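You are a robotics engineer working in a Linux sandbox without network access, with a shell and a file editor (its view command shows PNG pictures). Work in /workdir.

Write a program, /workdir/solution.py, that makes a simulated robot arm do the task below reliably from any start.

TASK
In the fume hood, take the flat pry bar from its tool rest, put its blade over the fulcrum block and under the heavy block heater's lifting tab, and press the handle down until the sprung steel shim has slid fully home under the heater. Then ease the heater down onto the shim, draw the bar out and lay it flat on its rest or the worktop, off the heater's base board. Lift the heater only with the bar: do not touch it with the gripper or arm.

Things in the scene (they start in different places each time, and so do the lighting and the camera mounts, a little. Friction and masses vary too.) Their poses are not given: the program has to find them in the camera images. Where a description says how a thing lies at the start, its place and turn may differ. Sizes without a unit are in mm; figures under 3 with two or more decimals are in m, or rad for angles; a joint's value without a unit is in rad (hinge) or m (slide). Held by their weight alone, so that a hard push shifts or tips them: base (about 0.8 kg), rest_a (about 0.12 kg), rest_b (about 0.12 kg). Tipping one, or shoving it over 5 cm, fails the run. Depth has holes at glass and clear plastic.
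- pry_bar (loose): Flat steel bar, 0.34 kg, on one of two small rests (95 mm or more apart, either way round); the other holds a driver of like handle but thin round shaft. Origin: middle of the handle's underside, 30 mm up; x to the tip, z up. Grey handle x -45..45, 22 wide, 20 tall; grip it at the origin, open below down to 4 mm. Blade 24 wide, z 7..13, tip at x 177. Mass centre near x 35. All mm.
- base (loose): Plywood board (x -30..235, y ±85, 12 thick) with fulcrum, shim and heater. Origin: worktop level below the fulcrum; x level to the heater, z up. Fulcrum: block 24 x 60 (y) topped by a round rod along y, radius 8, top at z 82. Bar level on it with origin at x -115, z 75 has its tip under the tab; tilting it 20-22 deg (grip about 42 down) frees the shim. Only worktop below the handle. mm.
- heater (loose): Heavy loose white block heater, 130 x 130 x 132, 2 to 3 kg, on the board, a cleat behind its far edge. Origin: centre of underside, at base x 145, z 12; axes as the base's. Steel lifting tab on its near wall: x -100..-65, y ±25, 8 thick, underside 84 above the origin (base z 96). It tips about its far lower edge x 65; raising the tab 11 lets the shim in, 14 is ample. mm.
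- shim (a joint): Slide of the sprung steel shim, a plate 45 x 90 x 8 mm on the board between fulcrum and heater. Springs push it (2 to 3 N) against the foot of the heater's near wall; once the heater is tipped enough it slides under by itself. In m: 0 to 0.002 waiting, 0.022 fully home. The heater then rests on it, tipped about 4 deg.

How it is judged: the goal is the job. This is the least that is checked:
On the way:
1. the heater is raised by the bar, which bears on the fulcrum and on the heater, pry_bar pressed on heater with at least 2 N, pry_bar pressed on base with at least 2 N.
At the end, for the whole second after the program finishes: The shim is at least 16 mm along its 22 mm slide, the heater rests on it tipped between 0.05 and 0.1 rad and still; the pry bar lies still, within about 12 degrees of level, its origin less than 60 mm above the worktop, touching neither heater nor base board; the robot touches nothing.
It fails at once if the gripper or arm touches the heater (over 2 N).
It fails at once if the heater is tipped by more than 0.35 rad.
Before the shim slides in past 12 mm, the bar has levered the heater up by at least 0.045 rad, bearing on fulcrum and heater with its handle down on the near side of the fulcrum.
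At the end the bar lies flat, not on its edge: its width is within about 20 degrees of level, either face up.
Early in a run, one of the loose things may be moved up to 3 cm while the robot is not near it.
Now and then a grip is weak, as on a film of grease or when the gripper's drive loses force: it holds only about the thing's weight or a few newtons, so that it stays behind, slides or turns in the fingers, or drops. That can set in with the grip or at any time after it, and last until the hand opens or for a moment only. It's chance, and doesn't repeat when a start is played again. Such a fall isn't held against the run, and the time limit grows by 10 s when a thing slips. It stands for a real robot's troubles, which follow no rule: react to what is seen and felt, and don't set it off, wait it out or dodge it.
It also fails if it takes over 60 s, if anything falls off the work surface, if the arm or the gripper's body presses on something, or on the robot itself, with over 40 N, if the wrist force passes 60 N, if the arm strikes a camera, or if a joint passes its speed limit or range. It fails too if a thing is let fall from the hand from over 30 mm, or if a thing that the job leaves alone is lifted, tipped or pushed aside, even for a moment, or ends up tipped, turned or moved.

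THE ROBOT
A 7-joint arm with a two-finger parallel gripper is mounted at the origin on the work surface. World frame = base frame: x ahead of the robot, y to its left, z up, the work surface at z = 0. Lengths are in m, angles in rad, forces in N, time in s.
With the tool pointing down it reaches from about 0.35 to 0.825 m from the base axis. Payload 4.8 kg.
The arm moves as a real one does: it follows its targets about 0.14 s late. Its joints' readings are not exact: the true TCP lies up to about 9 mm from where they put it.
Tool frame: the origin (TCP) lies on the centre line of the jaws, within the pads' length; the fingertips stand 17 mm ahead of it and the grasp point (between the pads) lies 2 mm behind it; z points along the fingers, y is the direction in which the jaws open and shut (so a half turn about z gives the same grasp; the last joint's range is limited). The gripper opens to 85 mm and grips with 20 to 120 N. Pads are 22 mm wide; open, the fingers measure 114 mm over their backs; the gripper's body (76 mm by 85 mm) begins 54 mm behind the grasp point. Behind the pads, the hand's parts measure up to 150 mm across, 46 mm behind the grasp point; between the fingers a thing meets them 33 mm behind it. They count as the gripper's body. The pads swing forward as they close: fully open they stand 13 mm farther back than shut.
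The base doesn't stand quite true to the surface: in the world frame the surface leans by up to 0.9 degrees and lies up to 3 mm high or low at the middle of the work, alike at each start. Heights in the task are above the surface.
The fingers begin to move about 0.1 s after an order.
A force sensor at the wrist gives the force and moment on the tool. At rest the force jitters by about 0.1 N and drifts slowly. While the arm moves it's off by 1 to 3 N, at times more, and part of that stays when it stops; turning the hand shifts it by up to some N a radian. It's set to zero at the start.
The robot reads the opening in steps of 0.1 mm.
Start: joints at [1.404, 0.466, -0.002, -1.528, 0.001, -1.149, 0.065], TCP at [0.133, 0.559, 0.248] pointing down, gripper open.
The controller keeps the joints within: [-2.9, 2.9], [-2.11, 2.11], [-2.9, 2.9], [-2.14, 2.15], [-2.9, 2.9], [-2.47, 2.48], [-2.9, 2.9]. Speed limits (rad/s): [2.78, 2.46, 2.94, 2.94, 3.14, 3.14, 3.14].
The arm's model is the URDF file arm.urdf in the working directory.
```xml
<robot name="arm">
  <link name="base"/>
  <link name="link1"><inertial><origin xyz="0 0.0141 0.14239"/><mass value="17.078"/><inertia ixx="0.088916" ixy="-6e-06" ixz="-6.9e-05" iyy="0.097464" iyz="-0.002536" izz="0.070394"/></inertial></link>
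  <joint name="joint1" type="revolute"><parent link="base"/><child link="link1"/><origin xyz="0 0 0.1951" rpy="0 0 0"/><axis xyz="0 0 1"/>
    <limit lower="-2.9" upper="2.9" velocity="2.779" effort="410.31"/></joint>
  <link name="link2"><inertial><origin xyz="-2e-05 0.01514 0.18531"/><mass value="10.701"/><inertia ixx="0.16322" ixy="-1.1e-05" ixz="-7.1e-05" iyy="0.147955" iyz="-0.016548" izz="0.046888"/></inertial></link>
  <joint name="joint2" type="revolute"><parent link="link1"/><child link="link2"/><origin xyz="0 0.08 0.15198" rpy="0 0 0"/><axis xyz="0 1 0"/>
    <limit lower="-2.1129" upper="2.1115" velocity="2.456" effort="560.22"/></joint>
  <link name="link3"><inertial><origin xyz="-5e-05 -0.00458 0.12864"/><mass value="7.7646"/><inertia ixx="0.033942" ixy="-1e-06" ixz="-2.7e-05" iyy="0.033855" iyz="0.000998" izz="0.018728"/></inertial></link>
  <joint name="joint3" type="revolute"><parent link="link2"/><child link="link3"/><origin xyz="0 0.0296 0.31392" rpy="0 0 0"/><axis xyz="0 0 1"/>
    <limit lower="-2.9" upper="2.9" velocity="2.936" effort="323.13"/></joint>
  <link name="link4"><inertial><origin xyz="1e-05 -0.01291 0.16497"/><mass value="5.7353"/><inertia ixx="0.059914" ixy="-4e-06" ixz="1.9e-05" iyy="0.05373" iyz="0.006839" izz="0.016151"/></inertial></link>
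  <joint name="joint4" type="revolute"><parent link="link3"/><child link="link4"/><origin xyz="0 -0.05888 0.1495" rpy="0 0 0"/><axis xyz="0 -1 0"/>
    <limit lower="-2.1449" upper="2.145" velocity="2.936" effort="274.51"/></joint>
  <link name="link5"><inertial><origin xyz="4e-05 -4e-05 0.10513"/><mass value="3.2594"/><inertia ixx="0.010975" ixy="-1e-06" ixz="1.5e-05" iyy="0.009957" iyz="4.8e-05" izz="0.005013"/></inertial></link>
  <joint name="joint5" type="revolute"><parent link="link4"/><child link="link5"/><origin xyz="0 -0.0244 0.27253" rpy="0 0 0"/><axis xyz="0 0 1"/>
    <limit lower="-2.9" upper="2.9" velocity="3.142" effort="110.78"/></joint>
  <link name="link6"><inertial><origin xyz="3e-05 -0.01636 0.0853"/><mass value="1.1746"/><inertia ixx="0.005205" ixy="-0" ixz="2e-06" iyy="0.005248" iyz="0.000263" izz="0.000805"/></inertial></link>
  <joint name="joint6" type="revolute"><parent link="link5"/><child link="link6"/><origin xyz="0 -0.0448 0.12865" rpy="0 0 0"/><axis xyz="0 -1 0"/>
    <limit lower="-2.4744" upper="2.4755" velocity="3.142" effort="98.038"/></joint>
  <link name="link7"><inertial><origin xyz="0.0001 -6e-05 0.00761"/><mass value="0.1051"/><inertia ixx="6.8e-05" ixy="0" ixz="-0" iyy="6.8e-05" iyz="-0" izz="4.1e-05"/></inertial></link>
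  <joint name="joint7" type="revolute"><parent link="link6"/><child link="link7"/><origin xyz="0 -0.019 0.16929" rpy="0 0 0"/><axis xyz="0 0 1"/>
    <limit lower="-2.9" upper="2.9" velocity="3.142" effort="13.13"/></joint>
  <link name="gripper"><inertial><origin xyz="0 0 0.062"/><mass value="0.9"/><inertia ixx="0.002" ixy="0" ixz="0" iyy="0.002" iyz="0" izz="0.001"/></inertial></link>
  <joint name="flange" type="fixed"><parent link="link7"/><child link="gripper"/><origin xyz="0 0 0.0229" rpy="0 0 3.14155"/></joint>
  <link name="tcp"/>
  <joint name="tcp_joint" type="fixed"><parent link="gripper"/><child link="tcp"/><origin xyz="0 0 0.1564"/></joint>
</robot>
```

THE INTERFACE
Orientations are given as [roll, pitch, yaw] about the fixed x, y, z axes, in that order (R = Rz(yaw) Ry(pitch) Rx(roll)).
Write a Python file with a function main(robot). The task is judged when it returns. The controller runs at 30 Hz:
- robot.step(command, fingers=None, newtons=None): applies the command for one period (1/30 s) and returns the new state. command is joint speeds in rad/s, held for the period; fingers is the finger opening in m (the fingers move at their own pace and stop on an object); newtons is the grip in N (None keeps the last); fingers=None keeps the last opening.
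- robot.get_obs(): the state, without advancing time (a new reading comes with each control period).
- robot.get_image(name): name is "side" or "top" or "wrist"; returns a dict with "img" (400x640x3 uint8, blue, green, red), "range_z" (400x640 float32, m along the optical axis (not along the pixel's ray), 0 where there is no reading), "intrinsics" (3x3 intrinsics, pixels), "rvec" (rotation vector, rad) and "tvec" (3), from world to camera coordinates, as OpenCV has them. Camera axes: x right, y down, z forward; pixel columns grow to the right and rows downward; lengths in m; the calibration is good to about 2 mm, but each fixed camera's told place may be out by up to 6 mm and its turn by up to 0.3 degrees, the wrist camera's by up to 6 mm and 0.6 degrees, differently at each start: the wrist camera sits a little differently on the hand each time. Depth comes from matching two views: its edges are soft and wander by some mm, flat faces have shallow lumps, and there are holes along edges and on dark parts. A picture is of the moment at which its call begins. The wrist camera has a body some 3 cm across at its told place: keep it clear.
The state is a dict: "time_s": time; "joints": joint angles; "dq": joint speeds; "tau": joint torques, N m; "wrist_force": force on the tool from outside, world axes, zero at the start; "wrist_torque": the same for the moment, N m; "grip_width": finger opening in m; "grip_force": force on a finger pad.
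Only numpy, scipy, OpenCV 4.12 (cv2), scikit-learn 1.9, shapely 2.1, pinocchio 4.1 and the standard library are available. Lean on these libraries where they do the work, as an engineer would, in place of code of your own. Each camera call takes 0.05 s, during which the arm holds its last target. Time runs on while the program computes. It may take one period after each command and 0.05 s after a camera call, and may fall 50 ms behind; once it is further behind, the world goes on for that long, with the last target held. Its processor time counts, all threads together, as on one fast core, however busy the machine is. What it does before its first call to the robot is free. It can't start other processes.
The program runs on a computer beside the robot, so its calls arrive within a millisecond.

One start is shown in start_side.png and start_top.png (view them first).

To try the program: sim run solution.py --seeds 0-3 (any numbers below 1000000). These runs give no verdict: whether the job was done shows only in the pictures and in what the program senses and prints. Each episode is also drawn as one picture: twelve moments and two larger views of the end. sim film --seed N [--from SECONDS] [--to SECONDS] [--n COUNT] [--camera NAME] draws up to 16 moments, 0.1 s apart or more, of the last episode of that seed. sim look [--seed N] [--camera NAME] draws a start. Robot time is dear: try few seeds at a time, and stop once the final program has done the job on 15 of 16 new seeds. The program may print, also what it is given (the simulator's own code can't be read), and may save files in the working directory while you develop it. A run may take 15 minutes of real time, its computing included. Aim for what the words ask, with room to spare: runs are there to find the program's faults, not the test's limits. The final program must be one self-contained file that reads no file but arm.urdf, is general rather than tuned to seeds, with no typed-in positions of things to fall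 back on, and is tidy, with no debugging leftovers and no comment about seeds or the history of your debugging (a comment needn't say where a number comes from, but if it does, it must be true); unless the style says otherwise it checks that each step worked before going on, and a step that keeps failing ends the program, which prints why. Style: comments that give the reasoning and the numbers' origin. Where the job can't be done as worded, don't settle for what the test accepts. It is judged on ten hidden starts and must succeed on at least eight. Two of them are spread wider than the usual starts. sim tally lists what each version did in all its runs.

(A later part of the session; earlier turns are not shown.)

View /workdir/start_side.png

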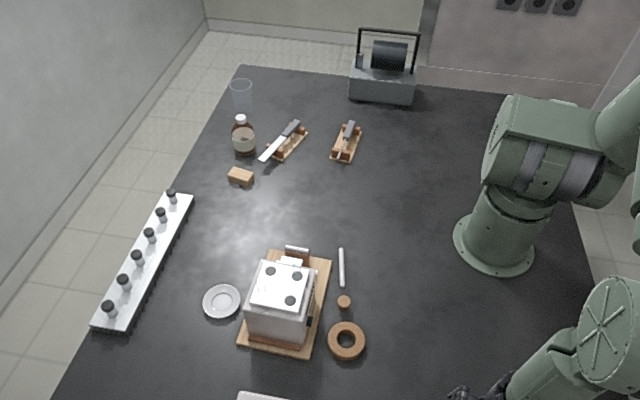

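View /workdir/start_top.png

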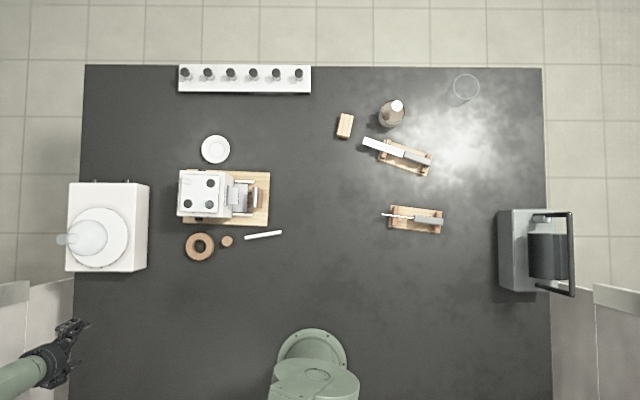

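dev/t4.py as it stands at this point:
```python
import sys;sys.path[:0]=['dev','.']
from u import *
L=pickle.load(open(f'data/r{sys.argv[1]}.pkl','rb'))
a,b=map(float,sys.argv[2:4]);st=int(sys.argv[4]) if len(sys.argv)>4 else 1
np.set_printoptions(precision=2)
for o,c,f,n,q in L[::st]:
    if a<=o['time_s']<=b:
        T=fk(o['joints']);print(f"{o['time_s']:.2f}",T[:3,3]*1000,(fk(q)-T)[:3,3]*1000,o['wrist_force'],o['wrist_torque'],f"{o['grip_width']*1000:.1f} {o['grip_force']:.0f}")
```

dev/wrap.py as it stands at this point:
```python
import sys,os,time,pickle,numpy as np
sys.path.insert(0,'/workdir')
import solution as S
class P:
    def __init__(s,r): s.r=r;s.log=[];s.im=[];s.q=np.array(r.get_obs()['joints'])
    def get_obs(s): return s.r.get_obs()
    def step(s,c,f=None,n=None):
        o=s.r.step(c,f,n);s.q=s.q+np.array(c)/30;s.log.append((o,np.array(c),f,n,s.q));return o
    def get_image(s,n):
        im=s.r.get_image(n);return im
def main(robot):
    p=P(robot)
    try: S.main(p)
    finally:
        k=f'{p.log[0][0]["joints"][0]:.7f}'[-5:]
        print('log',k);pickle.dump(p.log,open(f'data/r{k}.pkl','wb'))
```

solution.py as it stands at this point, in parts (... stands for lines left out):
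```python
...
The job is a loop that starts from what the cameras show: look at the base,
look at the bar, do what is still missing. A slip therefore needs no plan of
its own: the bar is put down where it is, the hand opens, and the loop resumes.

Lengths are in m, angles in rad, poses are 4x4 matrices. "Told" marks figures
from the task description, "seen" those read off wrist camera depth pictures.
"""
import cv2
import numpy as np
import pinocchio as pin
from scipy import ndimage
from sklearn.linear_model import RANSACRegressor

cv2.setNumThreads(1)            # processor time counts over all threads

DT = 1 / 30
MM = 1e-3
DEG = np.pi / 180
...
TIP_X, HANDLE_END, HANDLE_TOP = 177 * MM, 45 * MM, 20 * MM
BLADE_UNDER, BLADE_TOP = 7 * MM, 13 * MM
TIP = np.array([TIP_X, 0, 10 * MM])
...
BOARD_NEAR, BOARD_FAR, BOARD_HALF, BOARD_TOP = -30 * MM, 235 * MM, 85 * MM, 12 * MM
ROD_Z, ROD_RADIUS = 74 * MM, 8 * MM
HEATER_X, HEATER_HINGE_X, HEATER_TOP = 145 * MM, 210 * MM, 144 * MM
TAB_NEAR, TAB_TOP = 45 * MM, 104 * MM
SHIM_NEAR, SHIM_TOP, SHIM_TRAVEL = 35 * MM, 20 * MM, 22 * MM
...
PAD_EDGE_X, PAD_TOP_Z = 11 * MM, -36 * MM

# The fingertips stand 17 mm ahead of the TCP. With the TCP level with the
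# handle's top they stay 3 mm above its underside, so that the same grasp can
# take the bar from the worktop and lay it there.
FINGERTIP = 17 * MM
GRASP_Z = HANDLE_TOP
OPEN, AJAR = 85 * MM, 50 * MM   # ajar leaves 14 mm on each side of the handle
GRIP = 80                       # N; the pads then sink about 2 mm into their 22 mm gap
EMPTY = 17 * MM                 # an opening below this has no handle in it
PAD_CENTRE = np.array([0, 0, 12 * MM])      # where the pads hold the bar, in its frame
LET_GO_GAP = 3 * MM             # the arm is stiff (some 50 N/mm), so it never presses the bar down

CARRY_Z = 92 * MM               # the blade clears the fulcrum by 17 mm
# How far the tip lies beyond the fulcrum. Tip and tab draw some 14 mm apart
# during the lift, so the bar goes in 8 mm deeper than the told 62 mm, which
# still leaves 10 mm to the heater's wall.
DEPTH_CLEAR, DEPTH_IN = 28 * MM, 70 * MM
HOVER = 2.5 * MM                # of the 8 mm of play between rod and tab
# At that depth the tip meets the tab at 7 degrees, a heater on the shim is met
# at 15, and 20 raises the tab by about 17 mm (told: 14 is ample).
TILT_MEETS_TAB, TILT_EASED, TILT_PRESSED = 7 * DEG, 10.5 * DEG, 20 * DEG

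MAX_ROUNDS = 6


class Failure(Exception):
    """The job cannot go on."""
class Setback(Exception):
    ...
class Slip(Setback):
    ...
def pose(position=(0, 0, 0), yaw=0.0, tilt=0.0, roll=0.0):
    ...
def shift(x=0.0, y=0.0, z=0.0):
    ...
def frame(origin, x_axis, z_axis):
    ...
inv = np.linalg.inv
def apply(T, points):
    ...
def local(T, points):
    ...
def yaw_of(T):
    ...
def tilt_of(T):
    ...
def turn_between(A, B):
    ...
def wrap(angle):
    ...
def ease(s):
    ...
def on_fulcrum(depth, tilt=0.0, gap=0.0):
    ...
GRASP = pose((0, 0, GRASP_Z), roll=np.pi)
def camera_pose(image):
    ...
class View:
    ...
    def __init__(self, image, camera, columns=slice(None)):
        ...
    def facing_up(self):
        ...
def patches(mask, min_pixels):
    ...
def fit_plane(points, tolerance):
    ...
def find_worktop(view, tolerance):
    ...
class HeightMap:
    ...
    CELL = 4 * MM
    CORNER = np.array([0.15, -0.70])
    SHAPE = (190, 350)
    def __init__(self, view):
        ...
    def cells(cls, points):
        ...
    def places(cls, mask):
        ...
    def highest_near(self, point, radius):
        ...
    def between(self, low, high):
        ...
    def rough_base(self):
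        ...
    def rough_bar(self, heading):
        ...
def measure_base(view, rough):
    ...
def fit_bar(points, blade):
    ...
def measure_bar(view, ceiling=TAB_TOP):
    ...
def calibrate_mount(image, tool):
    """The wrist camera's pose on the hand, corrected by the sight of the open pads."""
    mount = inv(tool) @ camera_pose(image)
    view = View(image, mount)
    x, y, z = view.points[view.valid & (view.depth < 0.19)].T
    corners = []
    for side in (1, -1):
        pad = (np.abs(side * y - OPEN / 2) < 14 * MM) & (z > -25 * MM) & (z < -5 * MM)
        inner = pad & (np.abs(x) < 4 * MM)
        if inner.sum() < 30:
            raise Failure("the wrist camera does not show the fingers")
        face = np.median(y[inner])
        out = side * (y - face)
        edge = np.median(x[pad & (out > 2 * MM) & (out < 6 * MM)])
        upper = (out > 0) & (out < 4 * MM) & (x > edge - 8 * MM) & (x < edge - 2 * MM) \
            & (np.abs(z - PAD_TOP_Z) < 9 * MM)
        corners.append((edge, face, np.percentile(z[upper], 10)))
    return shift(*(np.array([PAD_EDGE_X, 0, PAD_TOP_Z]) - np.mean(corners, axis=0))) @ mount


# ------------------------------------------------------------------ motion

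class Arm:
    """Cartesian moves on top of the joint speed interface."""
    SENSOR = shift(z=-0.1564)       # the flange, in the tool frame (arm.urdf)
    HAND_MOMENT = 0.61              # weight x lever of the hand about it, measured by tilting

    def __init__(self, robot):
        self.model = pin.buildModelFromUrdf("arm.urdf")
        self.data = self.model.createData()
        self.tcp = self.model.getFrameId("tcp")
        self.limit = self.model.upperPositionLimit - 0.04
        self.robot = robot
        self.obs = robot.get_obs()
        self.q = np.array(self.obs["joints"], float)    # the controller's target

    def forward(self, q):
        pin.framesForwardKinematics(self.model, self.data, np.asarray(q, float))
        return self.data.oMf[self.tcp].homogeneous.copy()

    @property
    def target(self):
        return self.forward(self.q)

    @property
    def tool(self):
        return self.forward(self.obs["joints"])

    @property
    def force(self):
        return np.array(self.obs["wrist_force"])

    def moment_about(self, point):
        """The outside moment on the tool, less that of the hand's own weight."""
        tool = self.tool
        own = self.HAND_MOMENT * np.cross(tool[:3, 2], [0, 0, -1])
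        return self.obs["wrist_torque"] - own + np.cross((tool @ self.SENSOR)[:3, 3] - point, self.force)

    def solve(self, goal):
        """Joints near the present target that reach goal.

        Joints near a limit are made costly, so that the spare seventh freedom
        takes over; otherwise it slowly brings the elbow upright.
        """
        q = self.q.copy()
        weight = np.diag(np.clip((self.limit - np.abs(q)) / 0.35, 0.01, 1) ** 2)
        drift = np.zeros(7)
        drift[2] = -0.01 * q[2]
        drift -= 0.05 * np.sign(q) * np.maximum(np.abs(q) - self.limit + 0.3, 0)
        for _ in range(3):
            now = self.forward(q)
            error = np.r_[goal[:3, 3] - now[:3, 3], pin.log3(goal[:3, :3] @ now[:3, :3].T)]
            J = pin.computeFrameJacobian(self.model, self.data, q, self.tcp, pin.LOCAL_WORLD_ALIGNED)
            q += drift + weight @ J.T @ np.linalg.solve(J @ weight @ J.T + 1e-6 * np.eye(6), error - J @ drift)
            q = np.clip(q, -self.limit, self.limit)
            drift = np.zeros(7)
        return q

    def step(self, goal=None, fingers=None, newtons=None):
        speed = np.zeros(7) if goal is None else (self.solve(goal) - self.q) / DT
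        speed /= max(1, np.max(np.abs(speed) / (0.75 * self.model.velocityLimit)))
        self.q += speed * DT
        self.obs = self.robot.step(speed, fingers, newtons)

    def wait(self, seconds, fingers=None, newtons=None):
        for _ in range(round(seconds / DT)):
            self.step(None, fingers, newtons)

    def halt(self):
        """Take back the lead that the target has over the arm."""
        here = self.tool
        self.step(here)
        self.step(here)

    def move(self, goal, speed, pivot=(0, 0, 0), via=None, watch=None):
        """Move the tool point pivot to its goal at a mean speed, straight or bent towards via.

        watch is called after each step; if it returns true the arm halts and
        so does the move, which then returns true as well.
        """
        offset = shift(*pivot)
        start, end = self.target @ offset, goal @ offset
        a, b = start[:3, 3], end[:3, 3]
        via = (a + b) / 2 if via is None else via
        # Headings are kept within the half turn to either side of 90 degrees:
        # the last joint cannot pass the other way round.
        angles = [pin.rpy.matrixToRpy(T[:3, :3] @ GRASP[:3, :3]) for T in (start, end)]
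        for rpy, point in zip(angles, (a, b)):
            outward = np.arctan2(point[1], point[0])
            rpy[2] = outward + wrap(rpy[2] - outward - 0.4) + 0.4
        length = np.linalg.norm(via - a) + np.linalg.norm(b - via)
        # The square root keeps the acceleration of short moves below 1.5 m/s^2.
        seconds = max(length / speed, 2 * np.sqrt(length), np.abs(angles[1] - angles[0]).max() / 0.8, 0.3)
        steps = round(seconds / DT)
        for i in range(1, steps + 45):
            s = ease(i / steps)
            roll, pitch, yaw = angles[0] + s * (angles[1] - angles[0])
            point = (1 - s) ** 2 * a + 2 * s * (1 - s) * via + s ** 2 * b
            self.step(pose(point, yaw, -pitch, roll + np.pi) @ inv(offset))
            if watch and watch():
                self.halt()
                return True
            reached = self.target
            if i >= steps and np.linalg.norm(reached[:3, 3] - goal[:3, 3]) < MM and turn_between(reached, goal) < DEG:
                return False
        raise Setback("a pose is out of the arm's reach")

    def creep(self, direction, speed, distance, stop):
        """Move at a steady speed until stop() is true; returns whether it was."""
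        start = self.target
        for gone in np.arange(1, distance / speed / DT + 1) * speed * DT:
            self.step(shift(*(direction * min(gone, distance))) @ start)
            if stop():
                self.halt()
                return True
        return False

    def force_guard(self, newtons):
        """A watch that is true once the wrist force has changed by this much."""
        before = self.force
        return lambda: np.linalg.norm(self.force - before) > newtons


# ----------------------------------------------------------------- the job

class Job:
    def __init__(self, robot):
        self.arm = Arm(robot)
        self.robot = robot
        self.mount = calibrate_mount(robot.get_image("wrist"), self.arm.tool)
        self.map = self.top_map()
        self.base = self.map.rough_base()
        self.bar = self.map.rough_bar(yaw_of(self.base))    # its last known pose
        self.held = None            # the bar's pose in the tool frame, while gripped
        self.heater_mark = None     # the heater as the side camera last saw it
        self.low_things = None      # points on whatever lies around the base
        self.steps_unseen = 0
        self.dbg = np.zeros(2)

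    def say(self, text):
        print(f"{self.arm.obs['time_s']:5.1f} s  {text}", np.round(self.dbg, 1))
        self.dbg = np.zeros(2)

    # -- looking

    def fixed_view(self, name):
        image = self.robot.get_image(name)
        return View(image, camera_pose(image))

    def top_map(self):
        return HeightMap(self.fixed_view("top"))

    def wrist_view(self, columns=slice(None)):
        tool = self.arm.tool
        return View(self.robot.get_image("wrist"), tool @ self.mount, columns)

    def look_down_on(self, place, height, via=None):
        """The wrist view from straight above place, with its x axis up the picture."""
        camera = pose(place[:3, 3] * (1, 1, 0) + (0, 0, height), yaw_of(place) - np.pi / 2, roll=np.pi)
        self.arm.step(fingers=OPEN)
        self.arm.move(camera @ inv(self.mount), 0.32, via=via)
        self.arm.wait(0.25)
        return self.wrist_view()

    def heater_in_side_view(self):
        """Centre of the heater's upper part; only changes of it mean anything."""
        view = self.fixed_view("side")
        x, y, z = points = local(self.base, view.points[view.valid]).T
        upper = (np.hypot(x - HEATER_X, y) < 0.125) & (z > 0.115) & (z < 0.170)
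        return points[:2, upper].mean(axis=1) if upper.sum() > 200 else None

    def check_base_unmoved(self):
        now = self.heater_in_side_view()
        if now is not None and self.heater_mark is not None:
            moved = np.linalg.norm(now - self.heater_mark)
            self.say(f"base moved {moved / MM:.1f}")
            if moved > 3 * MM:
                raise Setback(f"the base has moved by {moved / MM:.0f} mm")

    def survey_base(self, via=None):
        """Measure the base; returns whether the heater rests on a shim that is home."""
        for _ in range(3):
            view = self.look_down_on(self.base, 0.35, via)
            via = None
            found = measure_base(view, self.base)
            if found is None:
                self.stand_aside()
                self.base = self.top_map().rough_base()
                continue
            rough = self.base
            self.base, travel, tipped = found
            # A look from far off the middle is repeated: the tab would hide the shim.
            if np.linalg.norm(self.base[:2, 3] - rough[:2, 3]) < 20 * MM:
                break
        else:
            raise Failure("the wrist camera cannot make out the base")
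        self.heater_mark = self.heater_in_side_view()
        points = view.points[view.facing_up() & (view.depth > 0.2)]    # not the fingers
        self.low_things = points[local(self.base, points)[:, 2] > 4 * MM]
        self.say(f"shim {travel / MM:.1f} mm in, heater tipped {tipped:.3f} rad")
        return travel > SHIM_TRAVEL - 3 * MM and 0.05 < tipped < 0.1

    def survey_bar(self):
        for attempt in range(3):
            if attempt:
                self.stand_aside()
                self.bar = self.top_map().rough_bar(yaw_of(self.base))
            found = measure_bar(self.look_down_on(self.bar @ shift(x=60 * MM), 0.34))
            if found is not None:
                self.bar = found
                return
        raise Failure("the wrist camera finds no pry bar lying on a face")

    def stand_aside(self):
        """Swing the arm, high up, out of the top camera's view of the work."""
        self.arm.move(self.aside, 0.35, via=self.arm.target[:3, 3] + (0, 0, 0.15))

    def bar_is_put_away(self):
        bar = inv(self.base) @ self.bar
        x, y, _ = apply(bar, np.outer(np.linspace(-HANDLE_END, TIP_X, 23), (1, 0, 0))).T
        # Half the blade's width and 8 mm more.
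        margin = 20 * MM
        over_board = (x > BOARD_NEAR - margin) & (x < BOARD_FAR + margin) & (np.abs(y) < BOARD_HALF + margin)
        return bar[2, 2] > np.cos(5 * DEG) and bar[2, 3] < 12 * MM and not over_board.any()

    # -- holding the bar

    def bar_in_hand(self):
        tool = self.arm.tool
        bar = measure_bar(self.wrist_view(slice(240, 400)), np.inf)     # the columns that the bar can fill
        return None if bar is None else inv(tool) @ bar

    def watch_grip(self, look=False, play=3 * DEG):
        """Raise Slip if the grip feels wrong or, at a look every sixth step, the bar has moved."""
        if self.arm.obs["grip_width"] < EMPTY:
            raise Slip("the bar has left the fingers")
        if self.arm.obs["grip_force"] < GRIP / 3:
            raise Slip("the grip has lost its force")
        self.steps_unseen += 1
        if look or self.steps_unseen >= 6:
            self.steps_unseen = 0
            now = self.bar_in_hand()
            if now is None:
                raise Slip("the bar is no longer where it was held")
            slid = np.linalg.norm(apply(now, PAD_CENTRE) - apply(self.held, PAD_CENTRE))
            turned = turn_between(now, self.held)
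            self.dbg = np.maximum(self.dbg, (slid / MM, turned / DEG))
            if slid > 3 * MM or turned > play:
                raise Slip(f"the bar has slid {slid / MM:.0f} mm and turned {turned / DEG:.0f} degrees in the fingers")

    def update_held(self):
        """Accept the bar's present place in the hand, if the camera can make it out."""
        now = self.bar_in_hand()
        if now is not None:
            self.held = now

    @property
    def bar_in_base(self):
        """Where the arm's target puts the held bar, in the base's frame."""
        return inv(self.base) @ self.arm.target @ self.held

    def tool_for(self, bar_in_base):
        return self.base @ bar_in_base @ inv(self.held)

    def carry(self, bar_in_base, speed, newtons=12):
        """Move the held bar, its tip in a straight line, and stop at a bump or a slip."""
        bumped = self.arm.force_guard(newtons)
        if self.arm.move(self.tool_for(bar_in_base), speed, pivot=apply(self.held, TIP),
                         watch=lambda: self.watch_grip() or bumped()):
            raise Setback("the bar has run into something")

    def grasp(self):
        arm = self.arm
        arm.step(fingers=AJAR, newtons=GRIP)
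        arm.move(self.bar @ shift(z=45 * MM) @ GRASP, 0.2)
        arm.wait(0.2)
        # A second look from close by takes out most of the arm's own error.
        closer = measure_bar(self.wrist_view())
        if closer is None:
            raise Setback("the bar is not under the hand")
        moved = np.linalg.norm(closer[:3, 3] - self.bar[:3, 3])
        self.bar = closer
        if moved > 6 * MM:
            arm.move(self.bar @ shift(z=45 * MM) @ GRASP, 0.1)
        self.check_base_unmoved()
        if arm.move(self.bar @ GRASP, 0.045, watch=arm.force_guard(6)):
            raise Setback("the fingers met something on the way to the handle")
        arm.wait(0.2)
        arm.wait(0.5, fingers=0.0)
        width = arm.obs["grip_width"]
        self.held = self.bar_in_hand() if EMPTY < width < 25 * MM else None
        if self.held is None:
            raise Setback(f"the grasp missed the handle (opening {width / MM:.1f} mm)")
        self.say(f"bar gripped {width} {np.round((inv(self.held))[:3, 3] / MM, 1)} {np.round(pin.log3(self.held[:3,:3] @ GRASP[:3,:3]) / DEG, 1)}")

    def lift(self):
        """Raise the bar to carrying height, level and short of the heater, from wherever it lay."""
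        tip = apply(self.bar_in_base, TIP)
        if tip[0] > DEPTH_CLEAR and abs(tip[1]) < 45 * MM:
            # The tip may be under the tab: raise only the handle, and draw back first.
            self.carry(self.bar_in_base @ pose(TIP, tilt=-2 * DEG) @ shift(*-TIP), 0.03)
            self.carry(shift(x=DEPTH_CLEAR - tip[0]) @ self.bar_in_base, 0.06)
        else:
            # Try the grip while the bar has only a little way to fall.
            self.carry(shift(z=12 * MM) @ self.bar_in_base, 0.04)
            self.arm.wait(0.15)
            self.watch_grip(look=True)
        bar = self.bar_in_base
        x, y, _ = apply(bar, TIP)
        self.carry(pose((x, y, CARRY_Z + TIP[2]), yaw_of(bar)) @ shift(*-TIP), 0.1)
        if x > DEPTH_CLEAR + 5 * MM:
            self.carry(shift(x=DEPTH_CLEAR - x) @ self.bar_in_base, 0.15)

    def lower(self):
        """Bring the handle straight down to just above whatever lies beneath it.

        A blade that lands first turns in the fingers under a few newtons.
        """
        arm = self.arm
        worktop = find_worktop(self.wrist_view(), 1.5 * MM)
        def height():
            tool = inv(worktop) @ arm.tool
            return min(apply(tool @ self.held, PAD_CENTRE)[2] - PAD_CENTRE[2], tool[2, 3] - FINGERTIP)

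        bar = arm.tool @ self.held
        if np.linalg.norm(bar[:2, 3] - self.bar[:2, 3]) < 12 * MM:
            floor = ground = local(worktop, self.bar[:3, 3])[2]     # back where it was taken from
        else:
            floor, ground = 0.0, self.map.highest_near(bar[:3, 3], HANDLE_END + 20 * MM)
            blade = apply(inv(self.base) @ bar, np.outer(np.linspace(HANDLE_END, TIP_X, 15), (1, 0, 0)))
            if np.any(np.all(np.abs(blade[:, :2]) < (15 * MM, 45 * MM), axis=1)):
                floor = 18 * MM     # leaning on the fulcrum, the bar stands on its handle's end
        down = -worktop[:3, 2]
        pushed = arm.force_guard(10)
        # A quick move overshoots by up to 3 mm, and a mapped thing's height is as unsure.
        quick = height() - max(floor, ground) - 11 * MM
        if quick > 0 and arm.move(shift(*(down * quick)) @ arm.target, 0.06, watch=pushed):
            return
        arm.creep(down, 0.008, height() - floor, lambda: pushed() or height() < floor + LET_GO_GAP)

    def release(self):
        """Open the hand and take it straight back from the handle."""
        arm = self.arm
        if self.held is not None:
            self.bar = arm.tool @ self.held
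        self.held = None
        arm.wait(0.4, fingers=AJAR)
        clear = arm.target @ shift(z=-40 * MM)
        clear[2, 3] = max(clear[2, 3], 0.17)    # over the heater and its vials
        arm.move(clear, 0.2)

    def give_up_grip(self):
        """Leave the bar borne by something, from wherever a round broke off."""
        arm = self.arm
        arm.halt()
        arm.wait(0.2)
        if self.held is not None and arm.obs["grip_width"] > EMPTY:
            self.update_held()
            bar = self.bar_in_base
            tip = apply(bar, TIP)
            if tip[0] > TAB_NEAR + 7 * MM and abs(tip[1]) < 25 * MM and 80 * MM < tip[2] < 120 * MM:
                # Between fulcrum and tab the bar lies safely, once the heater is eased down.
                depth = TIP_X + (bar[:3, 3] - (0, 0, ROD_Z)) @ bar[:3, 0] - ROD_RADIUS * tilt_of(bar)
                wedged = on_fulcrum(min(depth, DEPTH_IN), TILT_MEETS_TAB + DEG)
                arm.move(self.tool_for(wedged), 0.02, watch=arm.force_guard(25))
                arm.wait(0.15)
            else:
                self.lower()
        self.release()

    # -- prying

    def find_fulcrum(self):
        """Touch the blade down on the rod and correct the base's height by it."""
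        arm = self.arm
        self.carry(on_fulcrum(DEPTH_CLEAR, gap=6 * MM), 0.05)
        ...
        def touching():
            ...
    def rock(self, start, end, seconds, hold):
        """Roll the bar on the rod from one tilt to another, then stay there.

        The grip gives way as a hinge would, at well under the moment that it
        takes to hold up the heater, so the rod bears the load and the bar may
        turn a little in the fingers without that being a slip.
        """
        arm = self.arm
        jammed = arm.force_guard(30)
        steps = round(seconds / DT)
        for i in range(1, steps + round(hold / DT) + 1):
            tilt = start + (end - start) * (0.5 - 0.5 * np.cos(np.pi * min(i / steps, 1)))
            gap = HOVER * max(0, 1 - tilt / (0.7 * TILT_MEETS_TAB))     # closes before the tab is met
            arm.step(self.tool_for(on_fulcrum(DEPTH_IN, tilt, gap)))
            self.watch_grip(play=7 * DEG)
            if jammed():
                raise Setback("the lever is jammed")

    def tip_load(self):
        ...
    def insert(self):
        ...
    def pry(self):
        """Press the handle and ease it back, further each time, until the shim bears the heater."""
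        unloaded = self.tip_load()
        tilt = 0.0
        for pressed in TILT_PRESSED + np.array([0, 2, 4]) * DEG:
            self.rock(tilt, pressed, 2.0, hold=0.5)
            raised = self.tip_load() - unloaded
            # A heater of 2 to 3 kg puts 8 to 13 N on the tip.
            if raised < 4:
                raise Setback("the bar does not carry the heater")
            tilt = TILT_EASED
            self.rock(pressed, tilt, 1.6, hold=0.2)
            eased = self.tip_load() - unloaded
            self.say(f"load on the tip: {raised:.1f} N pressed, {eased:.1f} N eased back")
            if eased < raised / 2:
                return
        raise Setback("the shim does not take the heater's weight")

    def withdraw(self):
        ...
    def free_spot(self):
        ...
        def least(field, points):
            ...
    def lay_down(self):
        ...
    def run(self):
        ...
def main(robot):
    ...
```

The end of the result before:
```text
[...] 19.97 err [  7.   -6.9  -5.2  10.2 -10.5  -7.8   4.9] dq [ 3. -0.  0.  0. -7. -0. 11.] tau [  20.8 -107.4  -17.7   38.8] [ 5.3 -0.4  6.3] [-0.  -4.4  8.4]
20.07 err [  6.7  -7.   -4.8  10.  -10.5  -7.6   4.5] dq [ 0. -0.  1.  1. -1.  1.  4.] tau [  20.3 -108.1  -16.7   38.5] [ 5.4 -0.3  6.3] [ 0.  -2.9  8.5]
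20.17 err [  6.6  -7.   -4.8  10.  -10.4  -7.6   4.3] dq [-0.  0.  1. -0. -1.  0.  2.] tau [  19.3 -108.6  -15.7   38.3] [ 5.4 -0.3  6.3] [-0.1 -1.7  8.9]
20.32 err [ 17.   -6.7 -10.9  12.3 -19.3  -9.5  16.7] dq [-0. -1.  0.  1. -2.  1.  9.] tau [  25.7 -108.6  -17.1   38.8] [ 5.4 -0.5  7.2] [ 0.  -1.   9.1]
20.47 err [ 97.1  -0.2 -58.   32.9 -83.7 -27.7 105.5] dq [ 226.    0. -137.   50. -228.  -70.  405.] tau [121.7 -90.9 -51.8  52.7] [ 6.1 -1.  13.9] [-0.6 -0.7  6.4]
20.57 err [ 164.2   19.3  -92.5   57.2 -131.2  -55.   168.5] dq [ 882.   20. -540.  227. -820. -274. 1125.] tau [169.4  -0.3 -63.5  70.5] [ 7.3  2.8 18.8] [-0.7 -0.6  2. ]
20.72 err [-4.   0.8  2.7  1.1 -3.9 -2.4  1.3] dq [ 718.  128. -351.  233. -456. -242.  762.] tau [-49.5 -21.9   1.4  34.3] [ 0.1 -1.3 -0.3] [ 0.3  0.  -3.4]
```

```bash
cd /workdir; sim film --seed 0 --from 20.2 --to 24 --n 12 --camera wrist; python dev/t4.py 44050 21.0 22.4 2
```

View /workdir/pics/film_12_1.png

```text
picture: /workdir/pics/part_1_0.png
21.02 [494.01  86.95  87.35] [ 0.84 -0.29  2.71] [-0.97 -0.01  0.21] [0.25 0.02 0.06] 20.1 79
21.13 [495.09  86.59  88.78] [-0.21  0.06  1.16] [-0.32  0.38 -3.46] [-0.09 -0.    0.01] 20.1 79
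21.20 [495.65  86.26  89.49] [-0.64  0.33 -0.2 ] [-0.44  0.12 -2.91] [-0.09  0.01 -0.  ] 20.1 79
21.27 [496.1   86.23  89.92] [-0.8   0.23 -2.  ] [-0.05  0.49 -3.01] [-0.07 -0.01 -0.  ] 20.1 79
21.33 [496.25  85.29  89.83] [-0.53  0.97 -3.92] [-0.21  0.78 -2.87] [-0.05  0.01  0.  ] 20.1 79
21.40 [496.52  84.23  88.73] [-0.3   1.8  -5.21] [-0.01  0.15 -3.03] [-0.16 -0.02 -0.  ] 20.1 79
21.47 [496.49  85.43  86.47] [ 0.22  0.37 -5.34] [-0.57  0.01 -3.4 ] [-0.1   0.02  0.  ] 20.1 79
21.53 [496.63  86.2   83.98] [ 0.51 -0.6  -4.85] [-1.27  0.93 -2.78] [-0.02  0.04  0.02] 20.1 79
21.60 [497.09  85.46  81.86] [ 0.34  0.01 -4.11] [-0.24  0.53 -1.7 ] [0.06 0.01 0.02] 20.1 79
21.67 [497.54  84.49  80.16] [ 0.02  0.92 -3.06] [-0.47  0.59 -1.77] [0.07 0.02 0.03] 20.1 79
21.73 [497.87  83.87  78.95] [-0.29  1.52 -1.96] [-0.45  0.39 -1.09] [0.09 0.04 0.03] 20.1 79
21.80 [498.1   83.59  78.25] [-0.52  1.81 -1.26] [-0.46  0.32 -0.56] [0.1  0.05 0.04] 20.1 79
21.87 [498.3   83.8   77.97] [-0.72  1.6  -0.98] [-0.29 -0.68  0.12] [-0.01  0.01  0.  ] 20.1 79
21.93 [498.43  84.13  77.92] [-0.85  1.27 -0.93] [-0.29 -0.68  0.31] [-0. -0. -0.] 20.1 79
22.00 [498.46  84.3   77.92] [-0.88  1.09 -0.92] [-0.22  0.41  0.56] [-0.05  0.    0.  ] 23.7 0
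22.07 [498.48  84.5   77.9 ] [-0.89  0.9  -0.91] [-0.13  0.3   0.7 ] [-0.04  0.01 -0.  ] 33.4 0
22.13 [498.47  84.7   77.86] [-0.88  0.7  -0.87] [-0.32  0.25  0.3 ] [-0.06  0.01 -0.  ] 43.3 0
22.20 [498.45  84.84  77.84] [-0.87  0.55 -0.85] [-0.28  0.32  0.19] [-0.05 -0.   -0.  ] 49.9 0
22.27 [498.45  84.92  77.83] [-0.86  0.48 -0.84] [-0.34  0.39  0.27] [-0.05  0.02  0.  ] 50.0 0
22.33 [498.45  84.95  77.83] [-0.86  0.4   0.24] [-0.26  0.4   0.25] [-0.05  0.01  0.  ] 50.0 0
22.40 [498.45  85.03  77.82] [-0.83  0.05  6.28] [-0.38  0.48  0.18] [-0.04  0.    0.01] 50.0 0
```

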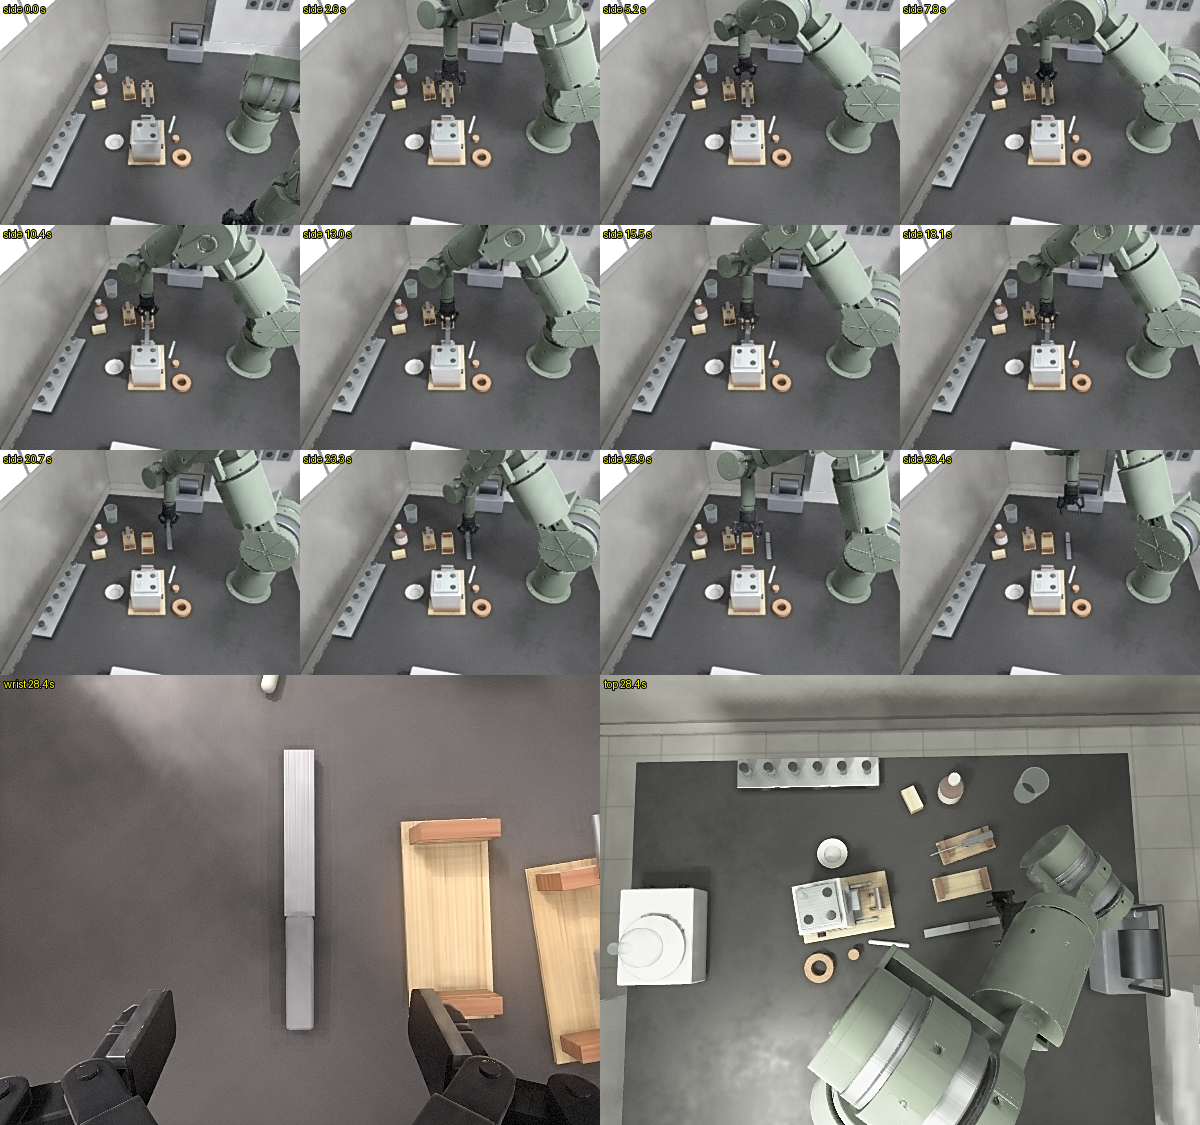

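View /workdir/pics/part_1_0.png

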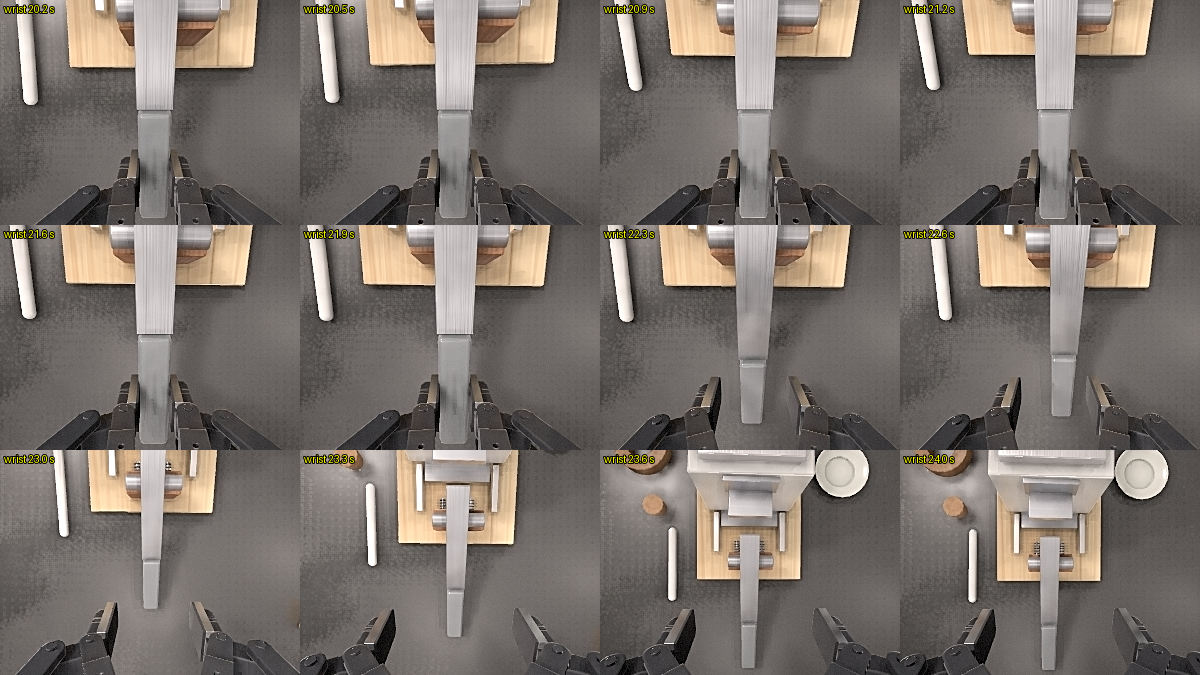

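```bash
cd /workdir; cat > dev/ed.py <<'E'
s=open('/workdir/solution.py').read()
def rep(a,b):
    global s
    assert s.count(a)==1,(s.count(a),a)
    s=s.replace(a,b)
def between(a,b,new):
    global s
    i=s.index(a);j=s.index(b,i);s=s[:i]+new+s[j:]
def save(): open('/workdir/solution.py','w').write(s)
E
python - <<'E'
import sys;sys.path.insert(0,'dev')
from ed import *
rep('''GRIP = 80                       # N; the pads then sink about 2 mm into their 22 mm gap
''','''# Grip in N. Half of it already holds the bar level; much more makes the pads,
# which swing forward as they close, press the bar hard on what it lies on.
GRIP = 50
''')
rep("7 * DEG, 10.5 * DEG, 20 * DEG","7 * DEG, 9.5 * DEG, 20 * DEG\nTILT_LEANING = 21.5 * DEG       # tip clear of the tab, the handle's end 3 mm over the worktop")
between('    def force_guard','\n\n# ------','''    def force_guard(self, newtons):
        """A watch that is true once the wrist force has changed by this much, other than by letting up."""
        before = self.force
        return lambda: (np.linalg.norm(self.force - before) > newtons
                        and np.linalg.norm(self.force) > np.linalg.norm(before))
''')
rep('''        seconds = max(length / speed, 2 * np.sqrt(length), np.abs(angles[1] - angles[0]).max() / 0.8, 0.3)''',
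'''        turn = np.abs(angles[1] - angles[0]).max()
        seconds = max(length / speed, 2 * np.sqrt(length), turn / min(5 * speed, 0.8), 0.3)''')
rep('''        bar = arm.tool @ self.held
        if np.linalg.norm(bar[:2, 3] - self.bar[:2, 3]) < 12 * MM:
            floor = ground = local(worktop, self.bar[:3, 3])[2]     # back where it was taken from
        else:
            floor, ground = 0.0, self.map.highest_near(bar[:3, 3], HANDLE_END + 20 * MM)
            blade = apply(inv(self.base) @ bar, np.outer(np.linspace(HANDLE_END, TIP_X, 15), (1, 0, 0)))
            if np.any(np.all(np.abs(blade[:, :2]) < (15 * MM, 45 * MM), axis=1)):
                floor = 18 * MM     # leaning on the fulcrum, the bar stands on its handle's end
''','''        if self.above_pick_up():
            floor = ground = max(local(worktop, self.bar[:3, 3])[2], 0)
        else:
            floor, ground = 0.0, self.map.highest_near(arm.tool[:3, 3], HANDLE_END + 20 * MM)
''')
rep('''    def lower(self):''','''    def above_pick_up(self):
        """Whether the hand is still over the place where it took the bar."""
        return np.linalg.norm(self.arm.tool[:2, 3] - (self.bar @ GRASP)[:2, 3]) < 12 * MM

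    def lower(self):''')
between('    def give_up_grip','    # -- prying','''    def lean_on_fulcrum(self):
        """Ease the heater down, draw the tip out and lower the handle's end to the worktop.

        Left wedged under the tab, the smooth bar would slide out and fall.
        """
        def go(depth, tilt, speed):
            self.arm.move(self.tool_for(on_fulcrum(depth, tilt)), speed, watch=self.arm.force_guard(20))
            self.update_held()

        def depth_now():
            bar = self.bar_in_base
            return TIP_X + (bar[:3, 3] - (0, 0, ROD_Z)) @ bar[:3, 0] - ROD_RADIUS * tilt_of(bar)

        free = TILT_MEETS_TAB / 2
        if depth_now() > DEPTH_CLEAR + 5 * MM:
            go(min(depth_now(), DEPTH_IN), free, 0.035)
            go(DEPTH_CLEAR, free, 0.05)
        # If the fingers slid off instead of drawing it, the bar is lying by itself already.
        if depth_now() < TAB_NEAR and self.arm.obs["grip_width"] > EMPTY:
            go(DEPTH_CLEAR, TILT_LEANING, 0.045)
            self.arm.wait(0.2)

    def give_up_grip(self):
        """Leave the bar borne by something, from wherever a round broke off."""
        self.arm.halt()
        self.arm.wait(0.2)
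        if self.held is not None and self.arm.obs["grip_width"] > EMPTY:
            self.update_held()
            x, y, z = apply(self.bar_in_base, TIP)
            if x > 10 * MM and abs(y) < 45 * MM and z > ROD_Z:
                self.lean_on_fulcrum()
            else:
                self.lower()
        self.release()

''')
rep('''        steps = round(seconds / DT)
        for i in range(1, steps + round(hold / DT) + 1):''','''        steps = round(seconds / DT)
        asked = deque([arm.tool[:3, 3]], maxlen=4)      # the arm follows four steps late
        for i in range(1, steps + round(hold / DT) + 1):''')
rep('''            arm.step(self.tool_for(on_fulcrum(DEPTH_IN, tilt, gap)))
''','''            goal = self.tool_for(on_fulcrum(DEPTH_IN, tilt, gap))
            asked.append(goal[:3, 3])
            arm.step(shift(*self.lead) @ goal)
            # Under load the arm sticks up to 6 mm short of its target; lead it by as much.
            self.lead = np.clip(self.lead + 2 * DT * (asked[0] - arm.tool[:3, 3]), -8 * MM, 8 * MM)
''')
rep('''        tilt = 0.0
        for pressed''','''        tilt, self.lead = 0.0, np.zeros(3)
        for pressed''')
rep('''        self.steps_unseen = 0
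        self.dbg = np.zeros(2)

    def say''','''        self.lead = np.zeros(3)     # of the target over the wanted place, while prying
        self.steps_unseen = 0
        self.dbg = np.zeros(2)

    def say''')
rep('import cv2\n','from collections import deque\n\nimport cv2\n')
rep("if moved > 3 * MM:","if moved > 4 * MM:")
rep('''            raised = self.tip_load() - unloaded
''','''            raised = self.tip_load() - unloaded
            self.say(f"pressed {tilt_of(inv(self.base) @ self.arm.tool @ self.bar_in_hand()) / DEG:.1f} lead {np.round(self.lead / MM, 1)}")
''')
rep('''            if eased < raised / 2:''','''            self.say(f"eased {tilt_of(inv(self.base) @ self.arm.tool @ self.bar_in_hand()) / DEG:.1f} lead {np.round(self.lead / MM, 1)}")
            if eased < raised / 2:''')
save()
E
time sim run dev/wrap.py --seeds 0,2,4,5
```

```text
seed 0: ran (30.93 s, 0.13 s of it while the program computed)
  peaks (forces smoothed over 0.04 s; joint_speed as a share of its limit): {'wrist_N': 11.93, 'joint_speed': 0.59}
  printed:
      2.7 s  shim 0.8 mm in, heater tipped 0.003 rad [0. 0.]
      5.7 s  base moved 1.1 [0. 0.]
      7.5 s  bar gripped 0.020812 [ 0.3 -0.1 19.1] [ 0.4 -0.1  0.1] [0. 0.]
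     11.7 s  base moved 0.5 [0.2 0.1]
     13.2 s  fulcrum error 0.1 [0.2 0.5]
     17.8 s  pressed 21.3 lead [-2.6  1.2 -1.1] [0.2 1.6]
     20.2 s  load on the tip: 10.6 N pressed, 1.4 N eased back [0.2 2.4]
     20.2 s  eased 10.7 lead [ 0.2 -0.4  0.3] [0. 0.]
     25.7 s  laid at [-0.29450588  0.07835088  0.00228995] [0.2 0.3]
     28.2 s  shim 21.3 mm in, heater tipped 0.080 rad [0. 0.]
     29.6 s  done: the heater rests on the shim and the bar lies flat, clear of the board [0. 0.]
    log 44050
seed 2: ran (29.62 s, 0.22 s of it while the program computed)
  peaks (forces smoothed over 0.04 s; joint_speed as a share of its limit): {'wrist_N': 18.2, 'joint_speed': 0.62}
  printed:
      2.9 s  shim 0.7 mm in, heater tipped -0.001 rad [0. 0.]
      5.4 s  base moved 0.2 [0. 0.]
      7.2 s  bar gripped 0.020812 [ 0.3  0.1 19.9] [-0.3  0.   0. ] [0. 0.]
     10.1 s  base moved 0.8 [0.3 0.3]
     11.7 s  fulcrum error -0.7 [0.2 0.4]
     16.2 s  pressed 21.4 lead [-3.8  2.1 -0.4] [0.2 1.7]
     18.7 s  load on the tip: 14.6 N pressed, 0.9 N eased back [0.4 2.4]
     18.7 s  eased 10.6 lead [-0.1 -0.5  0.2] [0. 0.]
     24.5 s  laid at [-0.21698172  0.12746306  0.0033033 ] [0.3 0.3]
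     26.9 s  shim 20.9 mm in, heater tipped 0.073 rad [0. 0.]
     28.3 s  done: the heater rests on the shim and the bar lies flat, clear of the board [0. 0.]
    log 44067
seed 4: ran (30.94 s, 0.19 s of it while the program computed)
  peaks (forces smoothed over 0.04 s; joint_speed as a share of its limit): {'wrist_N': 19.83, 'joint_speed': 0.6}
  printed:
      2.9 s  shim 0.9 mm in, heater tipped -0.000 rad [0. 0.]
      5.5 s  base moved 0.9 [0. 0.]
      7.4 s  bar gripped 0.020933 [ 0.1 -0.1 20. ] [0.2 0.1 0. ] [0. 0.]
     10.6 s  base moved 0.8 [0.3 0.3]
     12.2 s  fulcrum error -0.1 [0.2 0.3]
     16.8 s  pressed 20.9 lead [1.7 1.2 1.9] [0.2 1.8]
     19.2 s  load on the tip: 7.7 N pressed, -0.6 N eased back [0.3 1.1]
     19.2 s  eased 9.5 lead [-0.4 -0.4 -0.1] [0. 0.]
     25.8 s  laid at [-0.10579464  0.20988962  0.00067229] [0.2 0.2]
     28.2 s  shim 20.5 mm in, heater tipped 0.075 rad [0. 0.]
     29.6 s  done: the heater rests on the shim and the bar lies flat, clear of the board [0. 0.]
    log 44182
seed 5: ran (29.62 s, 0.18 s of it while the program computed)
  peaks (forces smoothed over 0.04 s; joint_speed as a share of its limit): {'wrist_N': 15.34, 'joint_speed': 0.69}
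  printed:
      2.9 s  shim 1.0 mm in, heater tipped 0.000 rad [0. 0.]
      5.2 s  base moved 0.6 [0. 0.]
      7.1 s  bar gripped 0.020812 [ 0.8 -0.4 19.3] [-0.  -0.2  0.3] [0. 0.]
      9.3 s  base moved 1.4 [0.4 0.3]
     10.9 s  fulcrum error -0.3 [0.3 0.5]
     15.5 s  pressed 21.1 lead [4.9 1.  1.2] [0.3 2.1]
     17.9 s  load on the tip: 11.8 N pressed, -1.0 N eased back [0.2 1.6]
     17.9 s  eased 10.1 lead [-0.  -0.3  0.1] [0. 0.]
     24.4 s  laid at [-0.26352298 -0.08334475  0.00505866] [0.3 0.4]
     26.9 s  shim 21.3 mm in, heater tipped 0.076 rad [0. 0.]
     28.3 s  done: the heater rests on the shim and the bar lies flat, clear of the board [0. 0.]
    log 44092
seed 0 drawn, picture: /workdir/pics/film_16_0.png
seed 2 drawn, picture: /workdir/pics/film_16_2.png
seed 4 drawn, picture: /workdir/pics/film_16_4.png
seed 5 drawn, picture: /workdir/pics/film_16_5.png
4 run

real	1m11.190s
user	0m0.019s
sys	0m0.011s
```

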